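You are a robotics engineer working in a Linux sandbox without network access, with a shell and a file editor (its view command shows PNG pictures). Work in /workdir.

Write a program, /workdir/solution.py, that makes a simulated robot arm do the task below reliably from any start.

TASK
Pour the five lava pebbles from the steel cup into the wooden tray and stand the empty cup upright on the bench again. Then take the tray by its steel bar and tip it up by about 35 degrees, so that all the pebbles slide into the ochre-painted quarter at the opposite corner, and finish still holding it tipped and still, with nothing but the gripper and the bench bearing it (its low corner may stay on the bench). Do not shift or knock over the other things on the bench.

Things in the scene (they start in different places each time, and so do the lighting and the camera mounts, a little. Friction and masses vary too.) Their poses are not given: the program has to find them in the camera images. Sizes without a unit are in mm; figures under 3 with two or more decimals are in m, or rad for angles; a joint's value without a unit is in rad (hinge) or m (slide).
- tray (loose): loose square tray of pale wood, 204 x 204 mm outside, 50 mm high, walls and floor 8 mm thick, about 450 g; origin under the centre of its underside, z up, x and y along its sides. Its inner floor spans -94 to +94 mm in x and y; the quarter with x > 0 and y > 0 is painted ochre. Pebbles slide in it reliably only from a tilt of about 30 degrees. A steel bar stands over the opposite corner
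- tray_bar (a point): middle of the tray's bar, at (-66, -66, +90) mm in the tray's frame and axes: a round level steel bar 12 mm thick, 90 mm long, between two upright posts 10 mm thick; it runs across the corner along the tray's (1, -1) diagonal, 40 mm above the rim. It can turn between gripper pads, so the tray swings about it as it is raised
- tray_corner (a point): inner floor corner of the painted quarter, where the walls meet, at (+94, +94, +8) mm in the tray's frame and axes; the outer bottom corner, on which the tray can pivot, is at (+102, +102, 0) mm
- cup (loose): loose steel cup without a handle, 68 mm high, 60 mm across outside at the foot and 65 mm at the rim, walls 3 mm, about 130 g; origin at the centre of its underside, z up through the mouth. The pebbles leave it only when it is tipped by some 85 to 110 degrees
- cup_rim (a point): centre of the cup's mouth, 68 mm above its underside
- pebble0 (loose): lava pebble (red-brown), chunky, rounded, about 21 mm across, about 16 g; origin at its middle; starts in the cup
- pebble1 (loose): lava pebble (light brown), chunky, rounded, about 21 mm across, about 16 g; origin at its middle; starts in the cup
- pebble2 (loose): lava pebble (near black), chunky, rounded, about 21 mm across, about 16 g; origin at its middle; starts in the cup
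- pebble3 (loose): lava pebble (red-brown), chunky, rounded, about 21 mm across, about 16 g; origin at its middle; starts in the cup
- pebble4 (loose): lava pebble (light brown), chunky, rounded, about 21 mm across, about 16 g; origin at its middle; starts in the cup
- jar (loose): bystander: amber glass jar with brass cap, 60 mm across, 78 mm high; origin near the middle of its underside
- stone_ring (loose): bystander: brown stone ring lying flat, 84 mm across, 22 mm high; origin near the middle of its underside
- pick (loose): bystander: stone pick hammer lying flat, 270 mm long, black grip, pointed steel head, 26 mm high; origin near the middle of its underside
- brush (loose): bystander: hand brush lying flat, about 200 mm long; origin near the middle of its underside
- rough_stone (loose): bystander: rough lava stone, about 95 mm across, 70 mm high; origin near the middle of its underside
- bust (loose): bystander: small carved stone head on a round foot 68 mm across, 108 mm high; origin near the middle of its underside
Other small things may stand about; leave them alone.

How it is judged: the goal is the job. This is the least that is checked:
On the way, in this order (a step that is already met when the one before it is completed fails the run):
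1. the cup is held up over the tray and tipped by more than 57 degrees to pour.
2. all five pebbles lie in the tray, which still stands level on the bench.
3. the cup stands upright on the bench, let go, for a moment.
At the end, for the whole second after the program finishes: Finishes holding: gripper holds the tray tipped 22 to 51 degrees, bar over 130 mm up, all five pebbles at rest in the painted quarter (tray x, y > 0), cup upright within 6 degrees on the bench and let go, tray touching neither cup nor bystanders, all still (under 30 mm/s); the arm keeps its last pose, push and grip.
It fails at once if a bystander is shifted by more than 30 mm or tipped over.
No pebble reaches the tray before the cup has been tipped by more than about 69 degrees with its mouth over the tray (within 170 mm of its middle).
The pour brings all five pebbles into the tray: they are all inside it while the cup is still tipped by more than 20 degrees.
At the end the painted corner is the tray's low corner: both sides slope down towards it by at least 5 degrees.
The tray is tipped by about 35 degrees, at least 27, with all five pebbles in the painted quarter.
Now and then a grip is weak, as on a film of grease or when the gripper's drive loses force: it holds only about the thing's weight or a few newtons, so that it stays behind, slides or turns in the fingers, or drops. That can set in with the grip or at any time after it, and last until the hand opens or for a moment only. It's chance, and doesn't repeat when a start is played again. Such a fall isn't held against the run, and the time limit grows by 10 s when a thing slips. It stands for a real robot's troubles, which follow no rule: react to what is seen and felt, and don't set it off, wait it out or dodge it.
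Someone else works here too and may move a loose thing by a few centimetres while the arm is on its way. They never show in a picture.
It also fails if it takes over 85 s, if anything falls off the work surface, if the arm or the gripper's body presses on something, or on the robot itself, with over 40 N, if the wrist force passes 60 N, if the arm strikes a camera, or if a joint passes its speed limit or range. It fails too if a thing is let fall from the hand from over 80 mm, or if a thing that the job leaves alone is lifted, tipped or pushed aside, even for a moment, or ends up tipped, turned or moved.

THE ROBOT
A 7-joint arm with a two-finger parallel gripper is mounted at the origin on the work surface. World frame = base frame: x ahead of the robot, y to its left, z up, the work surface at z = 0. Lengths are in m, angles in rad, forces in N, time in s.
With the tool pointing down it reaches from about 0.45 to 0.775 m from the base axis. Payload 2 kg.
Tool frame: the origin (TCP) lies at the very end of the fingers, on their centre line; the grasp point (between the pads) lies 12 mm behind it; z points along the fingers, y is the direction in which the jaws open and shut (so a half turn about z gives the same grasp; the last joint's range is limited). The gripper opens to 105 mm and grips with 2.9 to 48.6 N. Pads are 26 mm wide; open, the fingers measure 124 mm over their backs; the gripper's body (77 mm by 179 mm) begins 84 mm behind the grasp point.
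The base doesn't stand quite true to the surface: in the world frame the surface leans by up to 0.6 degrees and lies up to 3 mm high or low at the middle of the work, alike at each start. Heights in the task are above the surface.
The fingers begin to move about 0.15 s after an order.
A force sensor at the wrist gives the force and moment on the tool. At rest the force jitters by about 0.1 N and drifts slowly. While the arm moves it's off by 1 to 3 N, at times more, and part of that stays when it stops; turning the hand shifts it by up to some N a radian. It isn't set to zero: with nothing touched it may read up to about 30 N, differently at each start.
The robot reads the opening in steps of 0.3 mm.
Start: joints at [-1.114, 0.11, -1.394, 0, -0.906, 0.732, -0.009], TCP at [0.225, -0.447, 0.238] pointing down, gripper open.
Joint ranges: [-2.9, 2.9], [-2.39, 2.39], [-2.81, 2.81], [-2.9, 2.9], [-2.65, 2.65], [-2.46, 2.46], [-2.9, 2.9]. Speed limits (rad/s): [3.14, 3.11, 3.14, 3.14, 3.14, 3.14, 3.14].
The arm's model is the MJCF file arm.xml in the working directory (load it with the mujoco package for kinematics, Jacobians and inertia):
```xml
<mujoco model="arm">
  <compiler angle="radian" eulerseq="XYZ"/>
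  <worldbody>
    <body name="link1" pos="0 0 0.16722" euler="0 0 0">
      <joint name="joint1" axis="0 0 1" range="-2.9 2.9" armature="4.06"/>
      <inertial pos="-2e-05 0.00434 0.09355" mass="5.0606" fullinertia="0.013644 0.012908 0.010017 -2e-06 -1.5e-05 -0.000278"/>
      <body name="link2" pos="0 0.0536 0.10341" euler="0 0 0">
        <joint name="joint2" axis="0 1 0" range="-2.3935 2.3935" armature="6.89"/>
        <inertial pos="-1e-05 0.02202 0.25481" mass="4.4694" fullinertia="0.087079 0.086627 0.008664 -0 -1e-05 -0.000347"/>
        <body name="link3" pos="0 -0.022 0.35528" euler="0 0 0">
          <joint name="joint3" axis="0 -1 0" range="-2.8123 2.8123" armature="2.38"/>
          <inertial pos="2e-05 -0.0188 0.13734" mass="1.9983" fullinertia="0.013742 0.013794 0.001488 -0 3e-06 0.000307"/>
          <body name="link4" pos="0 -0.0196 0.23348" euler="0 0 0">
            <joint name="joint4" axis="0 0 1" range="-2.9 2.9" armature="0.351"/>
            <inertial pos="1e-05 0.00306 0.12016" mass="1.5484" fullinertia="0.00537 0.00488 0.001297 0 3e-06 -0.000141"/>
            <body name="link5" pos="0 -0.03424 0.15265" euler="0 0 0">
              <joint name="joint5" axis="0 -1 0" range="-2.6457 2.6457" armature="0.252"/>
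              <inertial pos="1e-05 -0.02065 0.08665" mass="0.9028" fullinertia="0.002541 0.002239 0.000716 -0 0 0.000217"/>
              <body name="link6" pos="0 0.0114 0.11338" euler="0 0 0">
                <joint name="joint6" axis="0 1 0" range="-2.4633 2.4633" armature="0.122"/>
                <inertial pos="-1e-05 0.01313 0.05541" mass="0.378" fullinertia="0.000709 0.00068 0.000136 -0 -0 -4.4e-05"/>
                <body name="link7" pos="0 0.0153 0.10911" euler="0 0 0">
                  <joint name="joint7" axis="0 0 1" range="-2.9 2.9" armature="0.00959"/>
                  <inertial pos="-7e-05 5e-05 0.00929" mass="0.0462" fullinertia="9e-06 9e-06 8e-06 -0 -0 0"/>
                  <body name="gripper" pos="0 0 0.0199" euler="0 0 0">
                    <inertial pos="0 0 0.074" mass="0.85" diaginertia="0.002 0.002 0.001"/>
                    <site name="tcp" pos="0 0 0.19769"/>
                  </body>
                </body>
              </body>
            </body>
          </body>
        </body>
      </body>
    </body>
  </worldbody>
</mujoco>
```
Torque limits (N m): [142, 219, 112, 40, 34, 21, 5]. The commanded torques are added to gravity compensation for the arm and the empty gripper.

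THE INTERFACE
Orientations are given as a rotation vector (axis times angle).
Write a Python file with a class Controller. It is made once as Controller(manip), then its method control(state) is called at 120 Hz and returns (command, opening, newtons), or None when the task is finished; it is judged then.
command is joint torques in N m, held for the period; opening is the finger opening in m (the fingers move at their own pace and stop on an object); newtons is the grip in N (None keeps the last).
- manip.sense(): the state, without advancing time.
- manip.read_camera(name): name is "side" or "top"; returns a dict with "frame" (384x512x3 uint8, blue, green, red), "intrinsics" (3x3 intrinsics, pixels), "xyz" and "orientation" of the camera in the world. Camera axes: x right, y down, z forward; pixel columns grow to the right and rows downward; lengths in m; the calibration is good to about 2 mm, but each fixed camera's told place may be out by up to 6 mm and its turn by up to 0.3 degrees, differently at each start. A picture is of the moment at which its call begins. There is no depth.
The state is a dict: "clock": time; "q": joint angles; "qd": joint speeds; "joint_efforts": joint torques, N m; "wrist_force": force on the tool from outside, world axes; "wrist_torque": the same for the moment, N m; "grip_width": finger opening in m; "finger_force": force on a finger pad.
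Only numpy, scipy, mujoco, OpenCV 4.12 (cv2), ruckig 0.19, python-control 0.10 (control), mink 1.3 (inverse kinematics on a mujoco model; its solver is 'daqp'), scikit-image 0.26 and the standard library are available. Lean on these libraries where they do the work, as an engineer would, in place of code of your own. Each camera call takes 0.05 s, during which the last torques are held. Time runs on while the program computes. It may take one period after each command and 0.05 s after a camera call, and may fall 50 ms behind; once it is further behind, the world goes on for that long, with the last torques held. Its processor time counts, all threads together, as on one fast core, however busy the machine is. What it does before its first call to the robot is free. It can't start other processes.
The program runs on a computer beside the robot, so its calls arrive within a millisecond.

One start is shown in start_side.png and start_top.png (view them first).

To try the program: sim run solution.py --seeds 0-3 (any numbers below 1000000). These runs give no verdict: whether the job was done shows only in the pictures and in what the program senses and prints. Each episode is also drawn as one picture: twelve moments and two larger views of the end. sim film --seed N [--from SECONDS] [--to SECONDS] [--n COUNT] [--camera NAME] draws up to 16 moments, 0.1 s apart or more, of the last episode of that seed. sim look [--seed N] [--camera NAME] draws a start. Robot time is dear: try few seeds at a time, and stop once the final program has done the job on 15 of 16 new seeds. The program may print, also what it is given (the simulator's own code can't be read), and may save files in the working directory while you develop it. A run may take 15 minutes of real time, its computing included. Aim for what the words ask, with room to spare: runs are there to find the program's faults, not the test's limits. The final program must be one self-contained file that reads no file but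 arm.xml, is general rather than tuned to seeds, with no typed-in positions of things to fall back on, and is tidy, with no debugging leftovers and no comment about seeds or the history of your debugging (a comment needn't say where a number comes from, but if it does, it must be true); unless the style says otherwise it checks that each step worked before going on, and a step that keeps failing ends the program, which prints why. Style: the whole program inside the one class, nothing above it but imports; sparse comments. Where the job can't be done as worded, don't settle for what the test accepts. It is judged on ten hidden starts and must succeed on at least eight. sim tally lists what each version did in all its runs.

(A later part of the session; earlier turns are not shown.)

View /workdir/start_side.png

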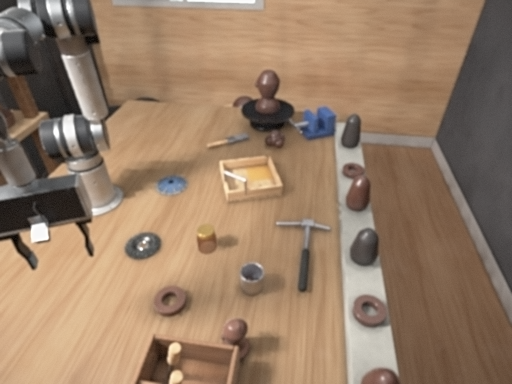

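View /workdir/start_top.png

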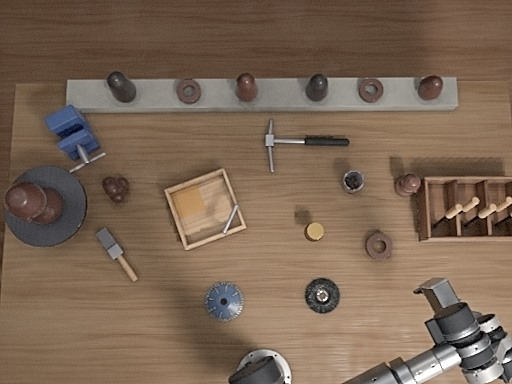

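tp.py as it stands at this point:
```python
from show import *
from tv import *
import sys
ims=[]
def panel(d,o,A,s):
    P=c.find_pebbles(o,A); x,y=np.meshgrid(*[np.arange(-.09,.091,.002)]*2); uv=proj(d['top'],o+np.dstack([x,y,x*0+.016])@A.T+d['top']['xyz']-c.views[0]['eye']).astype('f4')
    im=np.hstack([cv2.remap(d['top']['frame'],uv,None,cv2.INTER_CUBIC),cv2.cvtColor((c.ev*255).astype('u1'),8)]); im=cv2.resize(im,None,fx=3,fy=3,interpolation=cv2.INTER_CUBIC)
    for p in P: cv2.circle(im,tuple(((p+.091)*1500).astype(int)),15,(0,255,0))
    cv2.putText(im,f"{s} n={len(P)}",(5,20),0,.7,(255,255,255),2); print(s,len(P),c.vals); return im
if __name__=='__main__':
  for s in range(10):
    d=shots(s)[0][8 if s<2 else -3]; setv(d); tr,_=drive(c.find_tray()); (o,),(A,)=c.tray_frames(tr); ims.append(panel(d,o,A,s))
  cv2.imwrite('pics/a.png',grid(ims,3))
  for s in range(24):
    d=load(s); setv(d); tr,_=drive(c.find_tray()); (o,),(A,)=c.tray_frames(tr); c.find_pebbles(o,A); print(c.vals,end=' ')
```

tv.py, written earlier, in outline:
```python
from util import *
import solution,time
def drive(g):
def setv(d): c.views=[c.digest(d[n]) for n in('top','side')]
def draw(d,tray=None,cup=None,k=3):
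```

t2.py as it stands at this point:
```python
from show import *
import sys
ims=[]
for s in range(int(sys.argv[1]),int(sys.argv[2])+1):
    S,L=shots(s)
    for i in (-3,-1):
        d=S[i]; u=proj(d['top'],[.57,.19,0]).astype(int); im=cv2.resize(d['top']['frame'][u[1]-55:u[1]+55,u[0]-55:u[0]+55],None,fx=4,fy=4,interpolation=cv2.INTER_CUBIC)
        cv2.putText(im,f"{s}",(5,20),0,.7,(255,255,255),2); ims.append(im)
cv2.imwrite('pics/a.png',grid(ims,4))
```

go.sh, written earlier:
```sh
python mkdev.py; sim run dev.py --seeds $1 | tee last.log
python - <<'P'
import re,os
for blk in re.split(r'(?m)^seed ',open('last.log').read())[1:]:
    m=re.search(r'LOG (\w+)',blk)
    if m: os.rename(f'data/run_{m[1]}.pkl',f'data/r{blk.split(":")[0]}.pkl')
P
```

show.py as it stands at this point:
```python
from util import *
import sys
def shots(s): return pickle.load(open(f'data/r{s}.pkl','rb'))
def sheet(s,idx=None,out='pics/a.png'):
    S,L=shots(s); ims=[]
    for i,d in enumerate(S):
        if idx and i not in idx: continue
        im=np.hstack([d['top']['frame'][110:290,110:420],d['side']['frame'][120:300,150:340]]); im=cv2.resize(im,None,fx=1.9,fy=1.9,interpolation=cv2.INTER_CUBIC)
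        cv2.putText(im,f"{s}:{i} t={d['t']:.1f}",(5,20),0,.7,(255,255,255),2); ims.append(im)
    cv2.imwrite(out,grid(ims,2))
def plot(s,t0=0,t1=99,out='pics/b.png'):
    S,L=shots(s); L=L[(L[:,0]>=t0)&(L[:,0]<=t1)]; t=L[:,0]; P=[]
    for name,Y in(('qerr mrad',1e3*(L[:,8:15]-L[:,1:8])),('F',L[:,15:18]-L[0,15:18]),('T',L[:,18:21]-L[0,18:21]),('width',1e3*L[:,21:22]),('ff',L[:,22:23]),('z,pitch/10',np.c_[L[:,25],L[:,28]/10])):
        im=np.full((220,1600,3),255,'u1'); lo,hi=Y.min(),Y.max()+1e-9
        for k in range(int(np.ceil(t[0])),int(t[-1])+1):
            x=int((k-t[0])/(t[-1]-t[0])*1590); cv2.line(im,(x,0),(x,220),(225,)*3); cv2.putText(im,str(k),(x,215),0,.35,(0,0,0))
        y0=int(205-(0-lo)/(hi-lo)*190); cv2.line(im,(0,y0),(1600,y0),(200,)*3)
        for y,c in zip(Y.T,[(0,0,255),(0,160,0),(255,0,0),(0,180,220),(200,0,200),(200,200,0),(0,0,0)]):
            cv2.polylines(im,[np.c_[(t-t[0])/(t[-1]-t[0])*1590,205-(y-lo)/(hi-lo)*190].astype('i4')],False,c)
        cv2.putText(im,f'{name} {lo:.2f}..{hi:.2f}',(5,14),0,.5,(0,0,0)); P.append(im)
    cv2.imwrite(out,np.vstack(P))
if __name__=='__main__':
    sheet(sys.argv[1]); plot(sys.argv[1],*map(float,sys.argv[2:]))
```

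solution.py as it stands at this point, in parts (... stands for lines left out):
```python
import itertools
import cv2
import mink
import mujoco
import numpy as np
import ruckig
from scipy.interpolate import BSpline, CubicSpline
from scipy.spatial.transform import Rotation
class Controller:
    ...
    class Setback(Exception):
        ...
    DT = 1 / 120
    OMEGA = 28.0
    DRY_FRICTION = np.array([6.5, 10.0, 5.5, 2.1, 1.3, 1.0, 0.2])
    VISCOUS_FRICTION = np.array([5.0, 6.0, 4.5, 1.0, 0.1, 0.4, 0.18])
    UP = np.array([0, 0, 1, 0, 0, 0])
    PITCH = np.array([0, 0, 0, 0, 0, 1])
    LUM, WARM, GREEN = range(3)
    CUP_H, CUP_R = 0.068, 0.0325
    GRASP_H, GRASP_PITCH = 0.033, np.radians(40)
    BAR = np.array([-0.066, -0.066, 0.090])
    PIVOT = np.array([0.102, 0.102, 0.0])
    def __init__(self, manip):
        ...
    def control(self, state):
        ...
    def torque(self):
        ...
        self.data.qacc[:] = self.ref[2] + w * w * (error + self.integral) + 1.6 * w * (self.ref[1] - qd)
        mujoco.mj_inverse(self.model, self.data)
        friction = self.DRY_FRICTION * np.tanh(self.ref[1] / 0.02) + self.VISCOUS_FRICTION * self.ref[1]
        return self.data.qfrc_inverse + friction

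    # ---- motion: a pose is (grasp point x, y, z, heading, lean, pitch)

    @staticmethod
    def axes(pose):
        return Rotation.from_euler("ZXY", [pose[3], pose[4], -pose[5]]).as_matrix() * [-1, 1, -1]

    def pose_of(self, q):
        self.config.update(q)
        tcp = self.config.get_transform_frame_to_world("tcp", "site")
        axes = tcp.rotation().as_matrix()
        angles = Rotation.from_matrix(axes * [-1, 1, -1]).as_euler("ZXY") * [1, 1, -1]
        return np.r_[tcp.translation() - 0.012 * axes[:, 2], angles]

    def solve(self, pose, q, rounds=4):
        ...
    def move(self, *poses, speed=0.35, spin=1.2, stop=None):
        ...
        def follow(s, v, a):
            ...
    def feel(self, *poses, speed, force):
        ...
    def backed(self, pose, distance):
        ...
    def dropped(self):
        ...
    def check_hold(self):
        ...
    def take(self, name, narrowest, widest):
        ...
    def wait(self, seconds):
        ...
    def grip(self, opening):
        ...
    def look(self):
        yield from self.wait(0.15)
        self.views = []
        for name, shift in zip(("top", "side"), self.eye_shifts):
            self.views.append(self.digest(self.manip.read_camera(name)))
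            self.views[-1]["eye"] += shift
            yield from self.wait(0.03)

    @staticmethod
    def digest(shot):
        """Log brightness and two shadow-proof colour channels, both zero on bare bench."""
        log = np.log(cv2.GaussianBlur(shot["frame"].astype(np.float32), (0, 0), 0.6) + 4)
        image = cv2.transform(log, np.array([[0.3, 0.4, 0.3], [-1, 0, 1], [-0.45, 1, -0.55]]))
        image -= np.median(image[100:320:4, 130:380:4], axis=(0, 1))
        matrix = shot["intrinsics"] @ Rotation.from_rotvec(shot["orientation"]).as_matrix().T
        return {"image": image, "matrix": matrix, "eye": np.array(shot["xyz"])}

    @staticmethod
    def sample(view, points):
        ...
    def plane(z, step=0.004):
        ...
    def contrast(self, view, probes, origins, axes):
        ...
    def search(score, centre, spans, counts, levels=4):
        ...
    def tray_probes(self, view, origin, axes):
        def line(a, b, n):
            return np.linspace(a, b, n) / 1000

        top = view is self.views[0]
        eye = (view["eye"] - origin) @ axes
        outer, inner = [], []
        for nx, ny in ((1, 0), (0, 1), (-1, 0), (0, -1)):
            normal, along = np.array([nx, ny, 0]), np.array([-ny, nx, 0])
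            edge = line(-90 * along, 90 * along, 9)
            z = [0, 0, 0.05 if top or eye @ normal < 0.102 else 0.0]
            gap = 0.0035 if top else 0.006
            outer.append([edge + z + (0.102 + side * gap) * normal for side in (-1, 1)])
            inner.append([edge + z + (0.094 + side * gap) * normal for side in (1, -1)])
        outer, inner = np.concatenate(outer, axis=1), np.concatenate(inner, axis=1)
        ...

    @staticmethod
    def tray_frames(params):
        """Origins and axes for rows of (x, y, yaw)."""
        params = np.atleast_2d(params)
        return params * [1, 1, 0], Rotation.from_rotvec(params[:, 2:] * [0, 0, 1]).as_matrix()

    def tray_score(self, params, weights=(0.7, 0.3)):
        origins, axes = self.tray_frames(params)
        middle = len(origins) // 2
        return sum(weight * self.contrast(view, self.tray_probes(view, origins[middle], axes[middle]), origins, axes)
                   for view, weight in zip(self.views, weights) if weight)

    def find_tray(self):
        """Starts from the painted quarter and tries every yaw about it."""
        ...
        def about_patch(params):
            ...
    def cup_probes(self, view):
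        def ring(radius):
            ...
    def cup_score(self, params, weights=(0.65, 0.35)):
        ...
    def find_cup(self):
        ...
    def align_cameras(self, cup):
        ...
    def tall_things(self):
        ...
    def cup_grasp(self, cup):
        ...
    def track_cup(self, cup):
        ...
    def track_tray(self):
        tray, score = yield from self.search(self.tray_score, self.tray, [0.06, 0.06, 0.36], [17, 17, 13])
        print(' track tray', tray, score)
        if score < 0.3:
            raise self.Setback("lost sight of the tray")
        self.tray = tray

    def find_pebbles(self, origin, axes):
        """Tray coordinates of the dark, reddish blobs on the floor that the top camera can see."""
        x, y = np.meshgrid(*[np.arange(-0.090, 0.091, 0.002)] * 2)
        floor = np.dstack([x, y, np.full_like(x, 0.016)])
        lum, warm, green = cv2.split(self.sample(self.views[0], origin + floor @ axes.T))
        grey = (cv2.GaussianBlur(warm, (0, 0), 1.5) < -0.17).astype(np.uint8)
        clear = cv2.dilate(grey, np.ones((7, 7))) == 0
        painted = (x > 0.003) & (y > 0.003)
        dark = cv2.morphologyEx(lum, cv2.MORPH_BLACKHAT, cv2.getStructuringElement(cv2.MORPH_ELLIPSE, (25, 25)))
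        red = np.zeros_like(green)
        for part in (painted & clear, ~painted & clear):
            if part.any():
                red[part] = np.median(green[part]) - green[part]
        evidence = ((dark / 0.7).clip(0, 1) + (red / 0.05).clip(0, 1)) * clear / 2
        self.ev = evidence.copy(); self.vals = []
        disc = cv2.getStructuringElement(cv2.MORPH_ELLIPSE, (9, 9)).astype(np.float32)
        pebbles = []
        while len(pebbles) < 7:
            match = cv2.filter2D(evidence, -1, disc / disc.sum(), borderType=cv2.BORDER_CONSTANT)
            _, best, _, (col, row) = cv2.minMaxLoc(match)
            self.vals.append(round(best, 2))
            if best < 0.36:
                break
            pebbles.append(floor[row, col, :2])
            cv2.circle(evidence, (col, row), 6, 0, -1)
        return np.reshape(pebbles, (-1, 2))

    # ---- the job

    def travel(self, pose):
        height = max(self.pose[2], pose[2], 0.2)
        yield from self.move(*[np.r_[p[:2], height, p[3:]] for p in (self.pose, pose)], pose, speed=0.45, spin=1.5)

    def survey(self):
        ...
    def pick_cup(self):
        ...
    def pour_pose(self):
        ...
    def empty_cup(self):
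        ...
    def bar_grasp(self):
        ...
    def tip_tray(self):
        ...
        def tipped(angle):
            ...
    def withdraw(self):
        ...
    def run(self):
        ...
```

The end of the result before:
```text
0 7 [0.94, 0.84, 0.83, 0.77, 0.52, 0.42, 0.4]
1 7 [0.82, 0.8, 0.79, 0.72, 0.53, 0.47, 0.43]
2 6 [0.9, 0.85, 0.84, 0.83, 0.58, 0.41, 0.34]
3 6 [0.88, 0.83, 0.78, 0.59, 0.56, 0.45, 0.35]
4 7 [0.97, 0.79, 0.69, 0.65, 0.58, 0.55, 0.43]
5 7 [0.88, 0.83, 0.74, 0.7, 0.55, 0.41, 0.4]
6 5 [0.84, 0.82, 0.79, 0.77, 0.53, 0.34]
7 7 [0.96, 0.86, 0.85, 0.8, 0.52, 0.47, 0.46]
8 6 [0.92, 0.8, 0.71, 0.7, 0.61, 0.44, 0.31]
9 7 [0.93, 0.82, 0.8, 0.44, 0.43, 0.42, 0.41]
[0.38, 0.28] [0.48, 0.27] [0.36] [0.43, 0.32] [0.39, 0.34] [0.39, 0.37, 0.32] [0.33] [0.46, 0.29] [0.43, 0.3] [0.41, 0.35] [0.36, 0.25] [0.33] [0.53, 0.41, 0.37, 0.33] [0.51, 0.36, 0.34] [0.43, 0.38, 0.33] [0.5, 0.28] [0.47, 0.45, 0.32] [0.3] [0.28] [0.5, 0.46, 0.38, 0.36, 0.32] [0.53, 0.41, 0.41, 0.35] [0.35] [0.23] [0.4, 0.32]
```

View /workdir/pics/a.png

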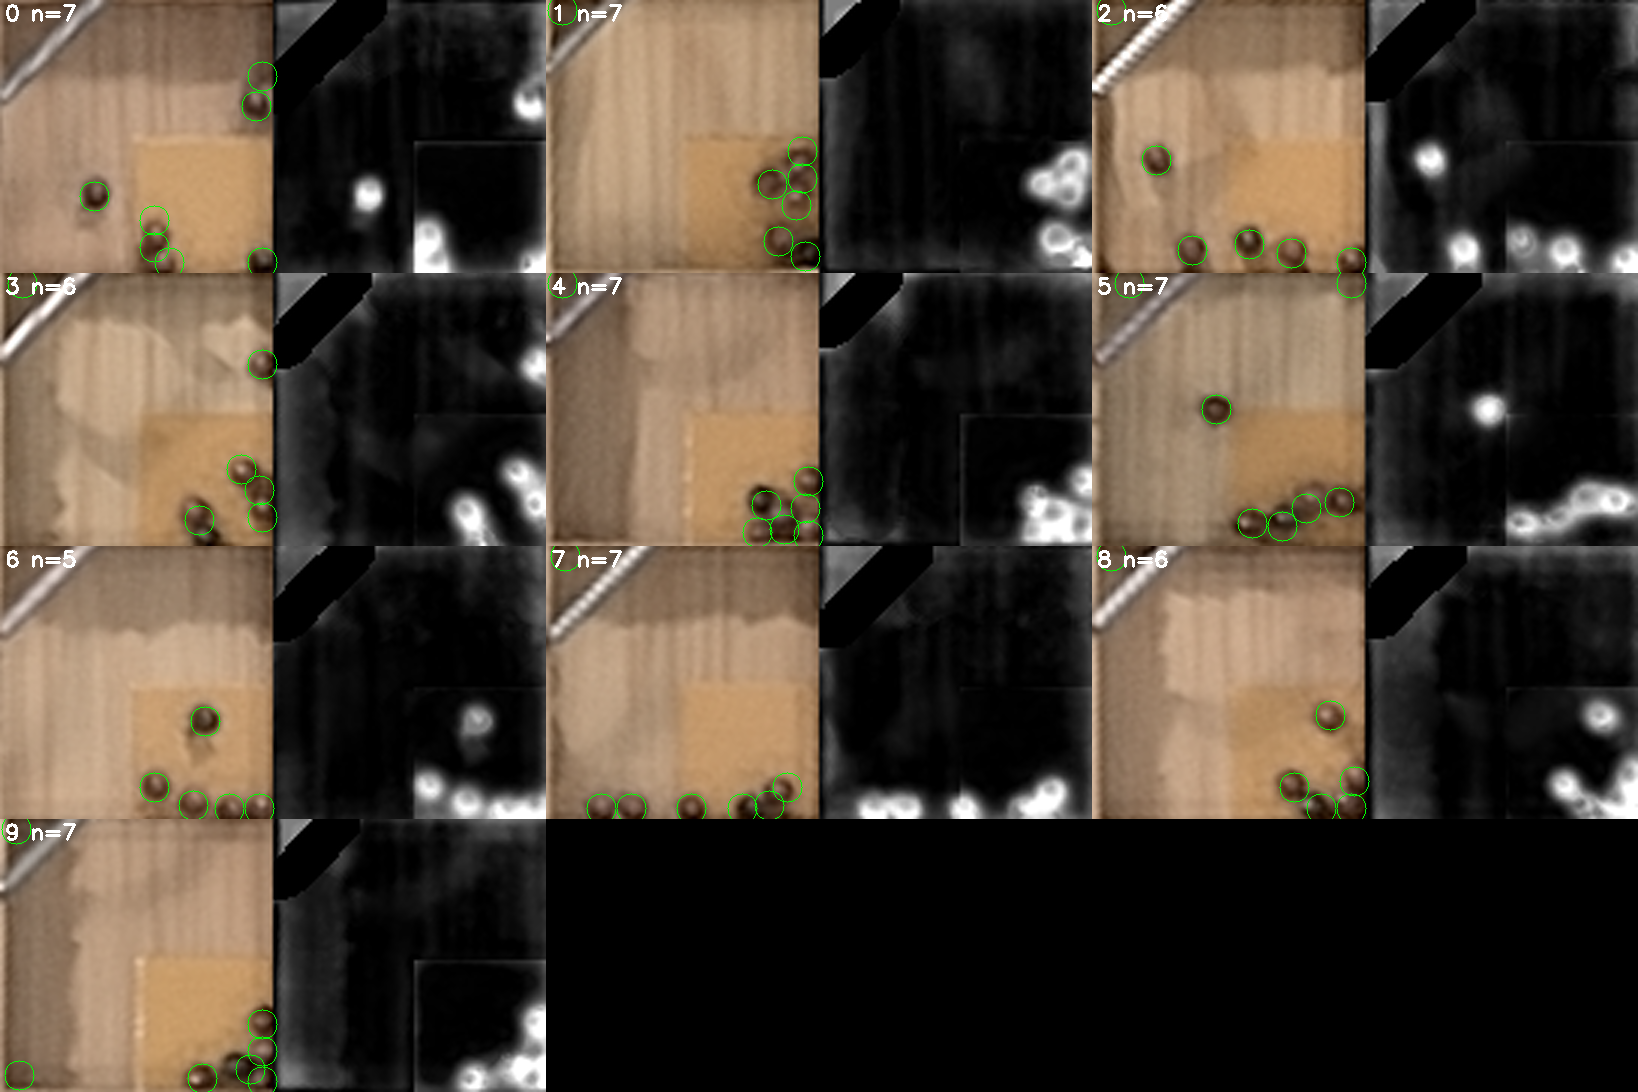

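```bash
cd /workdir; python - <<'E'
s=open('solution.py').read()
a=s.index('        evidence = ((dark'); b=s.index('    # ---- the job')
s=s[:a]+'''        evidence = ((dark - 0.2).clip(0) / 0.8 + red.clip(0) / 0.09).clip(0, 1) * clear * (x + y > -0.12)
        self.ev = evidence.copy(); self.vals = []
        disc = cv2.getStructuringElement(cv2.MORPH_ELLIPSE, (9, 9)).astype(np.float32)
        pebbles = []
        free = np.maximum(np.abs(x), np.abs(y)) < 0.087
        while len(pebbles) < 7:
            match = cv2.filter2D(evidence, -1, disc / disc.sum()) * free
            _, best, _, (col, row) = cv2.minMaxLoc(match)
            self.vals.append(round(best, 2))
            if best < 0.5:
                break
            pebbles.append(floor[row, col, :2])
            gap = np.hypot(x - x[row, col], y - y[row, col])
            evidence[gap < 0.011] = 0
            free &= gap > 0.016
        return np.reshape(pebbles, (-1, 2))

'''+s[b:]
open('solution.py','w').write(s)
E
python tp.py; cat > tc.py <<'E'
from show import *
from tv import *
ims=[]
for s in range(10):
    S=shots(s)[0]
    for d in (S[0],S[8 if s<2 else -3]):
        setv(d); cu,sc=drive(c.find_cup()); cu,_=drive(c.search(lambda p:c.cup_score(p,(1,0)),cu,[.02]*2,[11]*2))
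        x,y=np.meshgrid(*[np.arange(-.04,.041,.002)]*2); F=c.sample(c.views[0],np.dstack([x+cu[0],y+cu[1],x*0+.068])); k=np.hypot(x,y)<.022
        print(s,'%.2f'%sc,'lum',np.percentile(F[k][:,0],[5,50,95]).round(2),'warm',np.percentile(F[k][:,1],[5,50,95]).round(2),'green',np.percentile(F[k][:,2],[5,50,95]).round(3))
        ims.append(cv2.resize(cv2.getRectSubPix(d['top']['frame'],(31,31),tuple(proj(d['top'],np.r_[cu,.068]))),None,fx=6,fy=6,interpolation=cv2.INTER_CUBIC))
cv2.imwrite('pics/b.png',grid(ims,8))
E
python tc.py
```

View /workdir/pics/a.png

View /workdir/pics/b.png

```text
0 5 [1.0, 0.98, 0.95, 0.92, 0.88, 0.42]
1 5 [1.0, 0.98, 0.86, 0.82, 0.78, 0.38]
2 6 [0.99, 0.97, 0.96, 0.92, 0.81, 0.5, 0.39]
3 6 [0.98, 0.96, 0.95, 0.82, 0.69, 0.63, 0.43]
4 6 [1.0, 0.93, 0.92, 0.85, 0.75, 0.6, 0.47]
5 6 [0.99, 0.97, 0.88, 0.84, 0.66, 0.57, 0.33]
6 5 [0.95, 0.94, 0.91, 0.83, 0.8, 0.32]
7 6 [1.0, 0.98, 0.96, 0.93, 0.8, 0.61, 0.36]
8 5 [1.0, 0.98, 0.9, 0.86, 0.79, 0.36]
9 4 [1.0, 0.97, 0.89, 0.78, 0.48]
[0.28] [0.26] [0.47] [0.4] [0.43] [0.43] [0.34] [0.23] [0.31] [0.35] [0.2] [0.35] [0.49] [0.42] [0.48] [0.28] [0.62, 0.33] [0.34] [0.22] [0.62, 0.43] [0.53, 0.5] [0.5] [0.22] [0.33] 0 0.86 lum [-1.59 -0.93 -0.56] warm [-0.42 -0.29 -0.1 ] green [-0.078 -0.037  0.   ]
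0 0.79 lum [-0.74 -0.39 -0.11] warm [-0.45 -0.43 -0.4 ] green [-0.002  0.012  0.015]
1 0.70 lum [-1.53 -0.85 -0.5 ] warm [-0.38 -0.28 -0.15] green [-0.074 -0.028  0.004]
1 0.62 lum [-0.63 -0.4  -0.15] warm [-0.46 -0.44 -0.42] green [0.017 0.023 0.027]
2 0.83 lum [-1.54 -1.21 -0.84] warm [-0.32 -0.2  -0.08] green [-0.08  -0.045 -0.011]
2 0.74 lum [-0.74 -0.3  -0.11] warm [-0.41 -0.41 -0.37] green [0.003 0.017 0.02 ]
3 0.84 lum [-1.42 -1.05 -0.64] warm [-0.29 -0.17 -0.04] green [-0.115 -0.075 -0.032]
3 0.82 lum [-0.98 -0.63 -0.22] warm [-0.4  -0.39 -0.35] green [-0.033 -0.012 -0.003]
4 0.75 lum [-1.7  -1.21 -0.69] warm [-0.33 -0.17 -0.08] green [-0.124 -0.078 -0.042]
4 0.68 lum [-0.76 -0.34 -0.2 ] warm [-0.41 -0.4  -0.35] green [-0.039 -0.015 -0.009]
5 0.75 lum [-1.64 -1.06 -0.78] warm [-0.3  -0.19 -0.1 ] green [-0.122 -0.065 -0.031]
5 0.60 lum [-0.74 -0.24 -0.14] warm [-0.4  -0.4  -0.35] green [-0.023  0.002  0.006]
6 0.80 lum [-0.87 -0.72 -0.57] warm [-0.16 -0.1  -0.05] green [-0.047 -0.036 -0.023]
6 0.67 lum [-0.48 -0.21 -0.07] warm [-0.34 -0.32 -0.26] green [-0.024 -0.012 -0.007]
7 0.86 lum [-1.76 -1.19 -0.93] warm [-0.31 -0.19 -0.06] green [-0.066 -0.028  0.008]
7 0.84 lum [-1.05 -0.76 -0.37] warm [-0.41 -0.4  -0.35] green [0.035 0.047 0.052]
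8 0.78 lum [-1.45 -0.98 -0.65] warm [-0.38 -0.28 -0.14] green [-0.097 -0.054 -0.017]
8 0.74 lum [-0.71 -0.25 -0.06] warm [-0.47 -0.45 -0.43] green [-0.008  0.003  0.007]
9 0.73 lum [-1.37 -1.1  -0.77] warm [-0.32 -0.15 -0.02] green [-0.079 -0.042  0.007]
9 0.57 lum [-0.84 -0.38 -0.23] warm [-0.41 -0.41 -0.34] green [0.019 0.03  0.033]
```

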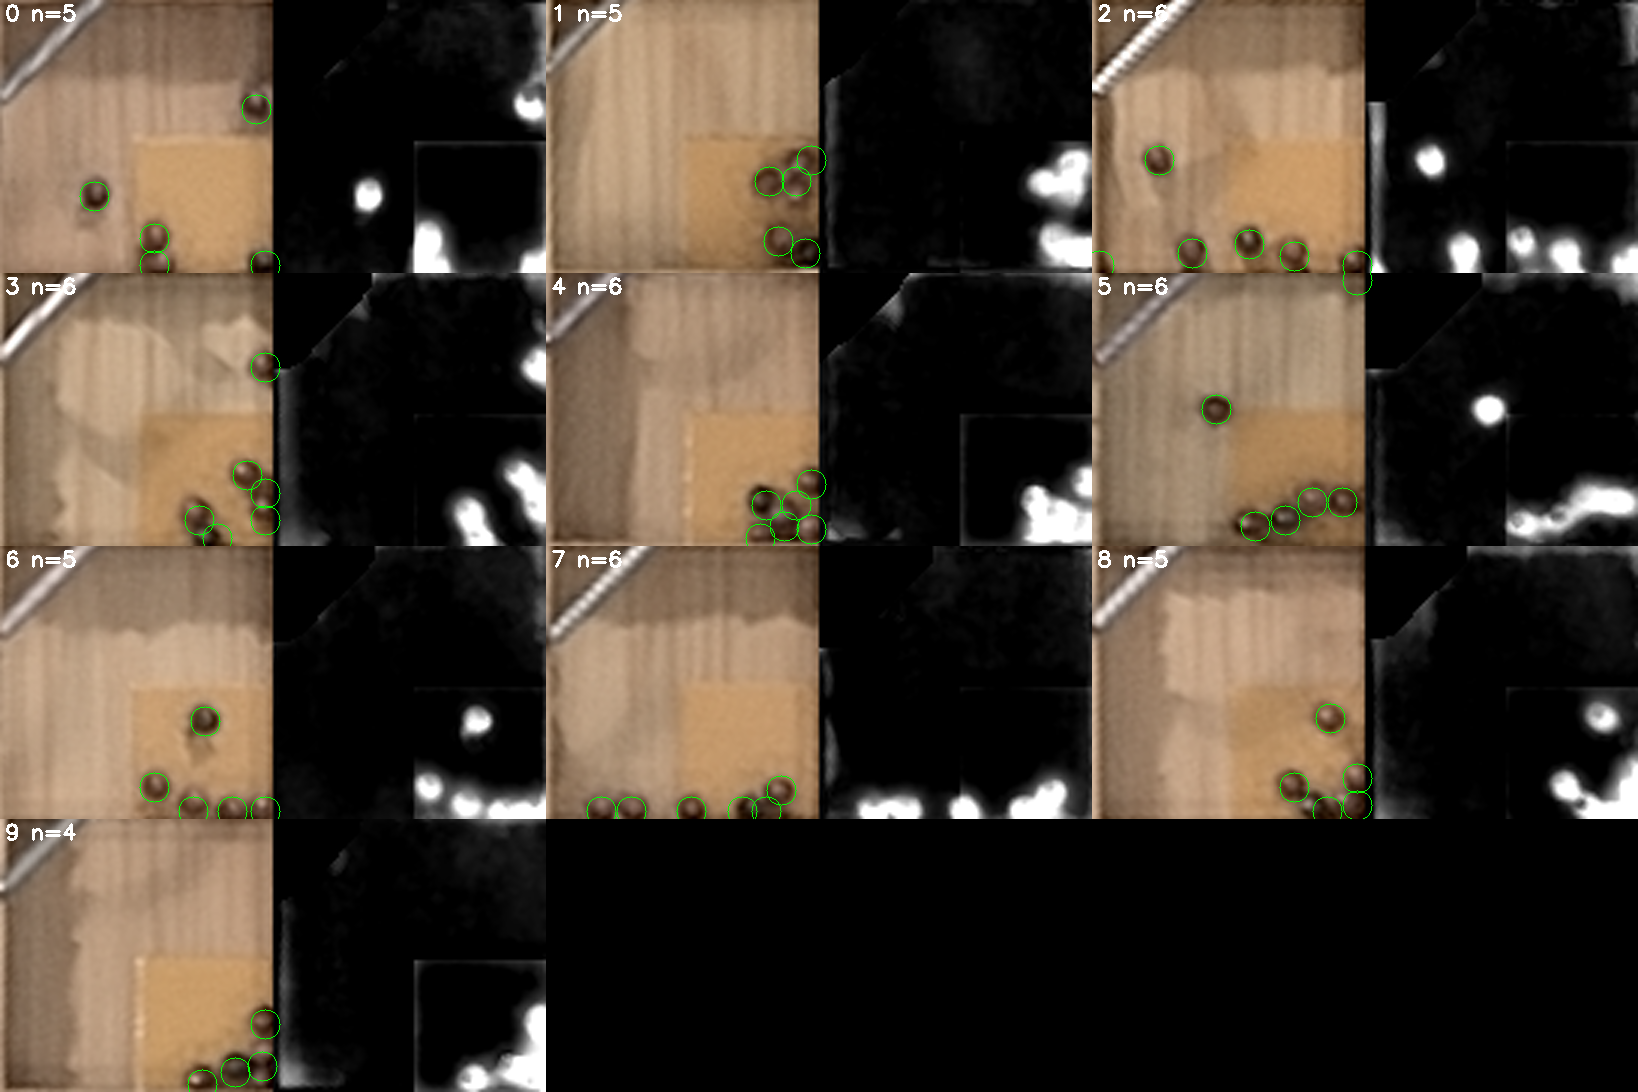

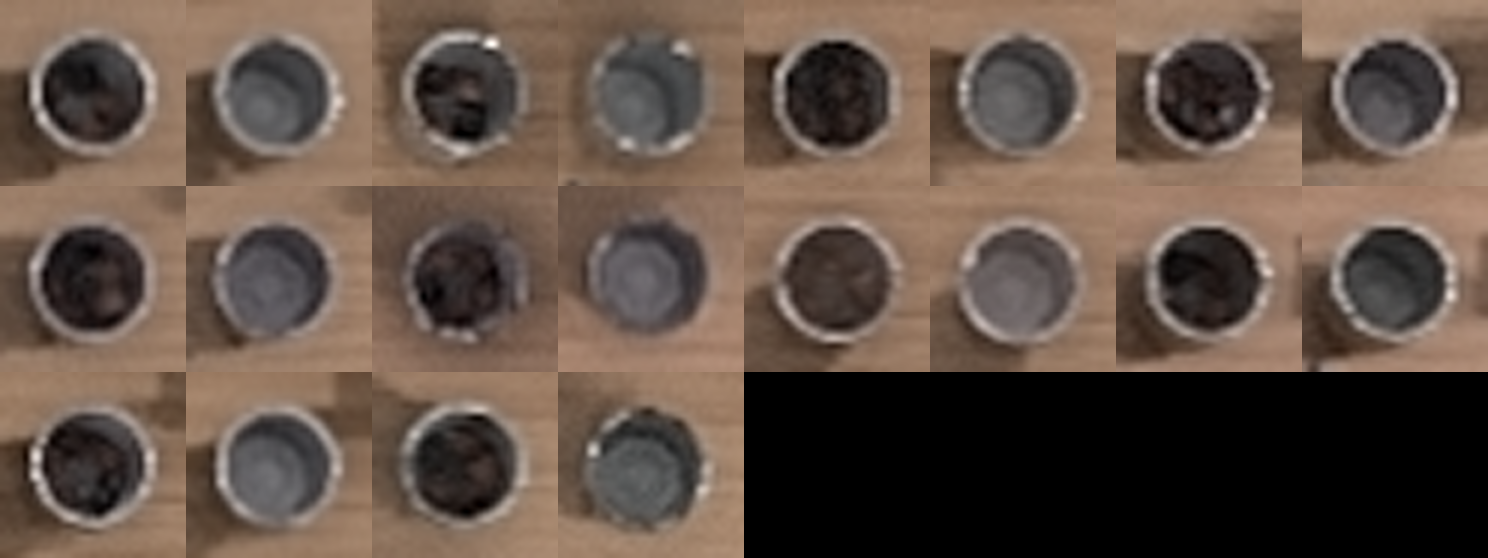

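```bash
cd /workdir; python - <<'E'
s=open('solution.py').read()
s=s.replace("if best < 0.5:","if best < 0.65:")
s=s.replace('''            z = [0, 0, 0.05 if top or eye @ normal < 0.102 else 0.0]
''','''            wall_shows = eye @ normal > 0.102 + (0.3 * eye[2] if top else 0)
            z = [0, 0, 0.0 if wall_shows else 0.05]
''').replace('''            inner.append([edge + z + (0.094 + side * gap) * normal for side in (1, -1)])
''','''            inner.append([edge + [0, 0, 0.05] + (0.094 + side * gap) * normal for side in (1, -1)])
''')
s=s.replace('''    def tray_score(self, params, weights=(0.7, 0.3)):
        origins, axes = self.tray_frames(params)
''','''    def tray_score(self, params, weights=(0.7, 0.3), frames=None):
        origins, axes = (frames or self.tray_frames)(params)
''')
s=s.replace("if score < 0.3:","if score < 0.25:")
a=s.index('    # ---- the job')
s=s[:a]+'''    def cup_warmth(self, cup):
        """How brown the inside of the cup looks: bare steel is grey, pebbles are not."""
        cup, _ = yield from self.search(lambda p: self.cup_score(p, (1, 0)), cup, [0.008] * 2, [9] * 2, 2)
        x, y = np.meshgrid(*[np.arange(-0.022, 0.023, 0.002)] * 2)
        inside = self.sample(self.views[0], np.dstack([x + cup[0], y + cup[1], np.full_like(x, self.CUP_H)]))
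        return np.percentile(inside[np.hypot(x, y) < 0.022, self.WARM], 95)

    def tipped_frames(self, params):
        """Origins and axes of the tray on its pivot, for rows of (tilt, swing off the diagonal, dx, dy)."""
        tilt, swing, dx, dy = np.atleast_2d(params).T
        (origin,), (level,) = self.tray_frames(self.tray)
        hinge = self.tray[2] + 0.75 * np.pi + swing
        axes = Rotation.from_rotvec(np.c_[np.cos(hinge), np.sin(hinge), 0 * hinge] * tilt[:, None]).as_matrix() @ level
        return origin + np.c_[dx, dy, 0 * dx] + (level - axes) @ self.PIVOT, axes

    # ---- the job

    def travel(self, pose):
        height = max(self.pose[2], pose[2], 0.2)
        yield from self.move(*[np.r_[p[:2], height, p[3:]] for p in (self.pose, pose)], pose, speed=0.45, spin=1.5)

    def survey(self):
        yield from self.look()
        cup, score = yield from self.find_cup()
        yield from self.align_cameras(cup)
        self.home, _ = yield from self.find_cup()
        self.full_warmth = yield from self.cup_warmth(self.home)
        self.tray, score = yield from self.find_tray()
        things = self.tall_things()
        self.obstacles = things[np.linalg.norm(things - self.home, axis=1) > 0.055]

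    def pick_cup(self):
        cup, score = yield from self.find_cup()
        print(' find cup', cup, score)
        if score < 0.45:
            raise self.Setback("no upright cup in sight")
        for _ in range(4):
            grasp = self.cup_grasp(cup)
            yield from self.travel(self.backed(grasp, 0.1))
            yield from self.look()
            cup = yield from self.track_cup(cup)
            if np.linalg.norm(cup - grasp[:2]) < 0.01:
                break
        grasp[:2] = cup
        if (yield from self.feel(self.backed(grasp, 0.08), grasp, speed=0.12, force=8)):
            raise self.Setback("touched something on the way to the cup")
        yield from self.take("cup", 0.058, 0.068)
        self.stand = grasp

    def pour_pose(self):
        way = np.arctan2(self.tray[1], self.tray[0]) + np.pi / 2
        (origin,), (axes,) = self.tray_frames(self.tray)
        spot = origin + axes @ [0.018, 0.018, 0.1] - 0.015 * np.array([np.cos(way), np.sin(way), 0])
        return np.r_[spot, way, 0, self.GRASP_PITCH]

    def carried(self, pose):
        return np.r_[pose[:2], self.GRASP_H + 0.115, pose[3], 0, self.GRASP_PITCH]

    def pour(self):
        here, there = self.carried(self.pose), self.carried(self.pour_pose())
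        yield from self.move(here, (here + there) / 2, there)
        yield from self.look()
        yield from self.track_tray()
        pose = self.pour_pose()
        yield from self.move(pose - 0.3 * self.PITCH, pose - np.radians(75) * self.PITCH)
        yield from self.move(pose - np.radians(120) * self.PITCH + 0.008 * self.UP, spin=0.55)
        yield from self.wait(0.4)

    def stand_cup(self):
        here, there = self.carried(self.pose), self.carried(self.stand)
        yield from self.move(here, (here + there) / 2, there, self.stand + 0.035 * self.UP, spin=1.5)
        yield from self.look()
        if not (yield from self.feel(self.stand - 0.02 * self.UP, speed=0.035, force=4)):
            print(' no contact')
        print(' down', self.pose[2] - self.stand[2])
        self.held = None
        yield from self.grip(0.105)
        yield from self.move(self.backed(self.pose, 0.1), speed=0.2)

    def empty_cup(self):
        yield from self.pick_cup()
        yield from self.pour()
        yield from self.stand_cup()
        yield from self.look()
        cup = yield from self.track_cup(self.stand[:2])
        warmth = yield from self.cup_warmth(cup)
        print(' warmth', warmth - self.full_warmth)
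        if warmth > self.full_warmth - 0.15:
            raise self.Setback("pebbles are left in the cup")
        yield from self.track_tray()
        (origin,), (axes,) = self.tray_frames(self.tray)
        print(' pebbles', (1000 * self.find_pebbles(origin, axes)).round().tolist(), self.vals)

    def bar_grasp(self):
        (origin,), (axes,) = self.tray_frames(self.tray)
        return self.backed(np.r_[origin + axes @ self.BAR, self.tray[2] - np.pi / 4, 0, np.radians(10)], -0.003)

    def pick_bar(self):
        yield from self.track_tray()
        self.opening = 0.065
        for _ in range(4):
            planned = self.bar_grasp()
            yield from self.travel(self.backed(planned, 0.07))
            yield from self.look()
            yield from self.track_tray()
            if np.linalg.norm(self.bar_grasp()[:3] - planned[:3]) < 0.01:
                break
        grasp = self.bar_grasp()
        if (yield from self.feel(self.backed(grasp, 0.055), grasp, speed=0.1, force=8)):
            raise self.Setback("touched something on the way to the bar")
        yield from self.take("bar", 0.009, 0.015)
        self.tilt = np.zeros(2)

    def tip_to(self, tilt, swing=0.0):
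        """Turns hand and tray as one about the tray's low corner."""
        grasp = self.bar_grasp()
        (origin,), (level,) = self.tray_frames(self.tray)
        steps = np.linspace(self.tilt, [tilt, swing], 9)[1:]
        poses = []
        for tipped_origin, axes in zip(*self.tipped_frames(np.c_[steps, np.zeros((8, 2))])):
            turn = axes @ level.T
            poses.append(np.r_[tipped_origin + turn @ (grasp[:3] - origin), self.angles(turn @ self.axes(grasp))])
        yield from self.move(*poses, speed=0.11, spin=0.8)
        self.tilt = steps[-1]

    def inspect_tray(self):
        """Measured tilt and swing, and the pebbles seen outside the painted quarter."""
        yield from self.wait(0.6)
        yield from self.look()
        self.check_hold()
        fit, score = yield from self.search(lambda p: self.tray_score(p, (0.5, 0.5), self.tipped_frames),
                                            [self.tilt[0], 0, 0, 0], [0.2, 0.2, 0.018, 0.018], [9, 5, 7, 7])
        (origin,), (axes,) = self.tipped_frames(fit)
        pebbles = self.find_pebbles(origin, axes)
        print(' tipped', np.degrees(fit[:2]), fit[2:], score, (1000 * pebbles).round().tolist(), self.vals)
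        return fit[0], fit[1], pebbles[pebbles.min(axis=1) < 0.008]

    def tip_tray(self):
        yield from self.pick_bar()
        yield from self.tip_to(self.TILT)
        for _ in range(4):
            tilt, swing, strays = yield from self.inspect_tray()
            if not len(strays):
                return
            for side in set(np.sign(strays[:, 0] - strays[:, 1])):
                yield from self.tip_to(self.TILT + 0.12, 0.45 * side)
                yield from self.wait(0.4)
            yield from self.tip_to(self.TILT)
        raise self.Setback("pebbles stay outside the painted quarter")

    def withdraw(self):
        """Puts down whatever is still held and takes the arm out of the cameras' way."""
        if self.held:
            yield from self.stand_cup() if self.held[0] == "cup" else self.tip_to(0.0)
        self.held = None
        yield from self.look()
        yield from self.grip(0.105)
        yield from self.travel(self.park)
        yield from self.look()

    def run(self):
        yield from self.survey()
        for step in (self.empty_cup, self.tip_tray):
            for attempt in range(4):
                try:
                    if attempt:
                        yield from self.withdraw()
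                    yield from step()
                    break
                except self.Setback as setback:
                    print(f"{self.state['clock']:.1f} s: {setback}")
            else:
                print("giving up")
                return
'''
s=s.replace('''        angles = Rotation.from_matrix(axes * [-1, 1, -1]).as_euler("ZXY") * [1, 1, -1]
        return np.r_[tcp.translation() - 0.012 * axes[:, 2], angles]
''','''        return np.r_[tcp.translation() - 0.012 * axes[:, 2], self.angles(axes)]
''').replace('''    def pose_of(''','''    @staticmethod
    def angles(axes):
        return Rotation.from_matrix(axes * [-1, 1, -1]).as_euler("ZXY") * [1, 1, -1]

    def pose_of(''').replace("    BAR = ","    TILT = np.radians(35)\n    BAR = ")
open('solution.py','w').write(s)
E
time sh go.sh 10-17 | grep -v "track\|drawn"; python t2.py 10 17
```

View /workdir/pics/a.png

```text
seed 10: ran (29.92 s)
  peaks (forces smoothed over 0.04 s; joint_speed as a share of its limit): {'wrist_N': 13.1, 'joint_speed': 0.57}
  printed:
     find cup [ 0.5711 -0.2684] 0.7963014
     down -0.0004353459299804366
     warmth -0.31434417
     pebbles [[-22.0, 86.0], [58.0, 86.0], [8.0, 86.0], [22.0, 46.0], [-16.0, 44.0]] [0.9, 0.89, 0.88, 0.75, 0.72, 0.21]
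     tipped [36.4324 -0.7162] [-0.0053 -0.006 ] 0.22052535 [[30.0, 86.0]] [0.85, 0.63]
    LOG 5f6bfb
seed 11: ran (30.1 s)
  peaks (forces smoothed over 0.04 s; joint_speed as a share of its limit): {'wrist_N': 16.61, 'joint_speed': 0.58}
  printed:
     find cup [ 0.426  -0.1161] 0.81751436
     down -0.00028719802422607493
     warmth -0.24835722
     pebbles [[-58.0, 86.0], [86.0, 64.0], [-2.0, 86.0], [-12.0, 66.0], [-64.0, 70.0]] [1.0, 0.95, 0.91, 0.85, 0.68, 0.57]
     tipped [35.3581 -0.7162] [-0.0045 -0.0082] 0.32771182 [] [0.58]
    LOG 489608
seed 12: ran (34.57 s)
  peaks (forces smoothed over 0.04 s; joint_speed as a share of its limit): {'wrist_N': 12.57, 'joint_speed': 0.57}
  printed:
     find cup [ 0.6091 -0.2771] 0.86616707
     down -0.00014138315635733867
     warmth -0.2691998
     pebbles [[-74.0, 28.0], [46.0, 86.0], [68.0, 22.0], [-10.0, 36.0], [2.0, 74.0]] [1.0, 0.99, 0.9, 0.84, 0.78, 0.46]
     tipped [35.     -2.8648] [-0.0053 -0.0015] 0.19601497 [[10.0, 86.0], [-66.0, 18.0]] [0.88, 0.67, 0.56]
     tipped [35.3581 -1.4324] [-0.0053 -0.0037] 0.1797465 [] [0.62]
    LOG 9045f0
seed 13: ran (30.02 s)
  peaks (forces smoothed over 0.04 s; joint_speed as a share of its limit): {'wrist_N': 13.77, 'joint_speed': 0.57}; upsets: ['tray was moved 32 mm at 7.1 s']
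  printed:
     find cup [ 0.6153 -0.2692] 0.8725319
     down -0.00014138315635721377
     warmth -0.31895214
     pebbles [[86.0, 86.0], [56.0, 86.0], [86.0, 68.0], [22.0, 80.0], [34.0, 50.0]] [0.89, 0.83, 0.79, 0.77, 0.67, 0.44]
     tipped [34.6419  0.    ] [ 0.0022 -0.0015] 0.20023988 [[32.0, 86.0]] [0.93, 0.52]
    LOG 4721bf
seed 14: ran (29.02 s)
  peaks (forces smoothed over 0.04 s; joint_speed as a share of its limit): {'wrist_N': 8.52, 'joint_speed': 0.57}
  printed:
     find cup [ 0.6026 -0.2741] 0.8906435
     down 0.00539841530371056
     warmth -0.26867074
     pebbles [[74.0, 72.0], [86.0, 86.0], [86.0, 56.0], [12.0, 54.0], [30.0, 46.0]] [1.0, 0.96, 0.94, 0.9, 0.89, 0.5]
     tipped [35.     -1.4324] [ 0.0022 -0.0053] 0.26245442 [[58.0, 84.0], [40.0, 86.0]] [1.0, 0.83, 0.57]
    LOG fe7c5c
seed 15: ran (29.24 s)
  peaks (forces smoothed over 0.04 s; joint_speed as a share of its limit): {'wrist_N': 8.78, 'joint_speed': 0.57}
  printed:
     find cup [ 0.5924 -0.2792] 0.875082
     down 0.001314432484444017
     warmth -0.2726065
     pebbles [[80.0, 86.0], [52.0, 86.0], [6.0, 86.0], [52.0, 32.0]] [1.0, 0.96, 0.95, 0.75, 0.41]
     tipped [36.0743  0.7162] [ 0.0015 -0.0067] 0.16021185 [[38.0, 86.0]] [0.78, 0.54]
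    LOG 8aacbf
seed 16: ran (58.26 s)
  peaks (forces smoothed over 0.04 s; joint_speed as a share of its limit): {'wrist_N': 8.25, 'joint_speed': 0.57}; upsets: ['tray was moved 20 mm at 6.5 s']
  printed:
     find cup [ 0.4608 -0.1561] 0.83702064
     down -0.00028719802422595003
     warmth -0.31169635
     pebbles [[86.0, 86.0], [66.0, 86.0], [22.0, 86.0], [86.0, 66.0], [38.0, 74.0]] [0.99, 0.99, 0.99, 0.97, 0.92, 0.33]
     tipped [35.3581 -2.1486] [ 0.0015 -0.012 ] 0.23831192 [[44.0, 86.0], [24.0, 86.0], [-64.0, 2.0]] [0.99, 0.94, 0.69, 0.46]
     tipped [35.3581 -2.1486] [ 0.0007 -0.012 ] 0.24454048 [[28.0, 86.0], [48.0, 86.0], [-64.0, 2.0]] [0.99, 0.93, 0.67, 0.44]
     tipped [35.7162 -2.1486] [ 0.    -0.012] 0.24289572 [[28.0, 86.0], [48.0, 86.0], [-64.0, 0.0]] [1.0, 0.94, 0.69, 0.46]
     tipped [35.7162 -2.1486] [ 0.    -0.012] 0.24502926 [[30.0, 86.0], [48.0, 86.0], [-64.0, 2.0]] [1.0, 0.87, 0.68, 0.44]
    42.8 s: pebbles stay outside the painted quarter
     tipped [35.     -1.4324] [ 0.003  -0.0112] 0.241124 [[42.0, 86.0], [22.0, 86.0]] [1.0, 0.86, 0.63]
    LOG a56e39
seed 17: ran (29.41 s)
  peaks (forces smoothed over 0.04 s; joint_speed as a share of its limit): {'wrist_N': 10.09, 'joint_speed': 0.58}
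  printed:
     find cup [ 0.4414 -0.1377] 0.79915094
     down -0.0004330128920947765
     warmth -0.24764955
     pebbles [[82.0, 86.0], [14.0, 86.0], [64.0, 86.0], [38.0, 86.0], [56.0, 54.0]] [1.0, 0.91, 0.83, 0.8, 0.75, 0.54]
     tipped [35.  0.] [-0.003  -0.0038] 0.21755344 [[24.0, 86.0]] [0.69, 0.52]
    LOG ff086c
8 run

real	1m44.154s
user	0m0.060s
sys	0m0.011s
```

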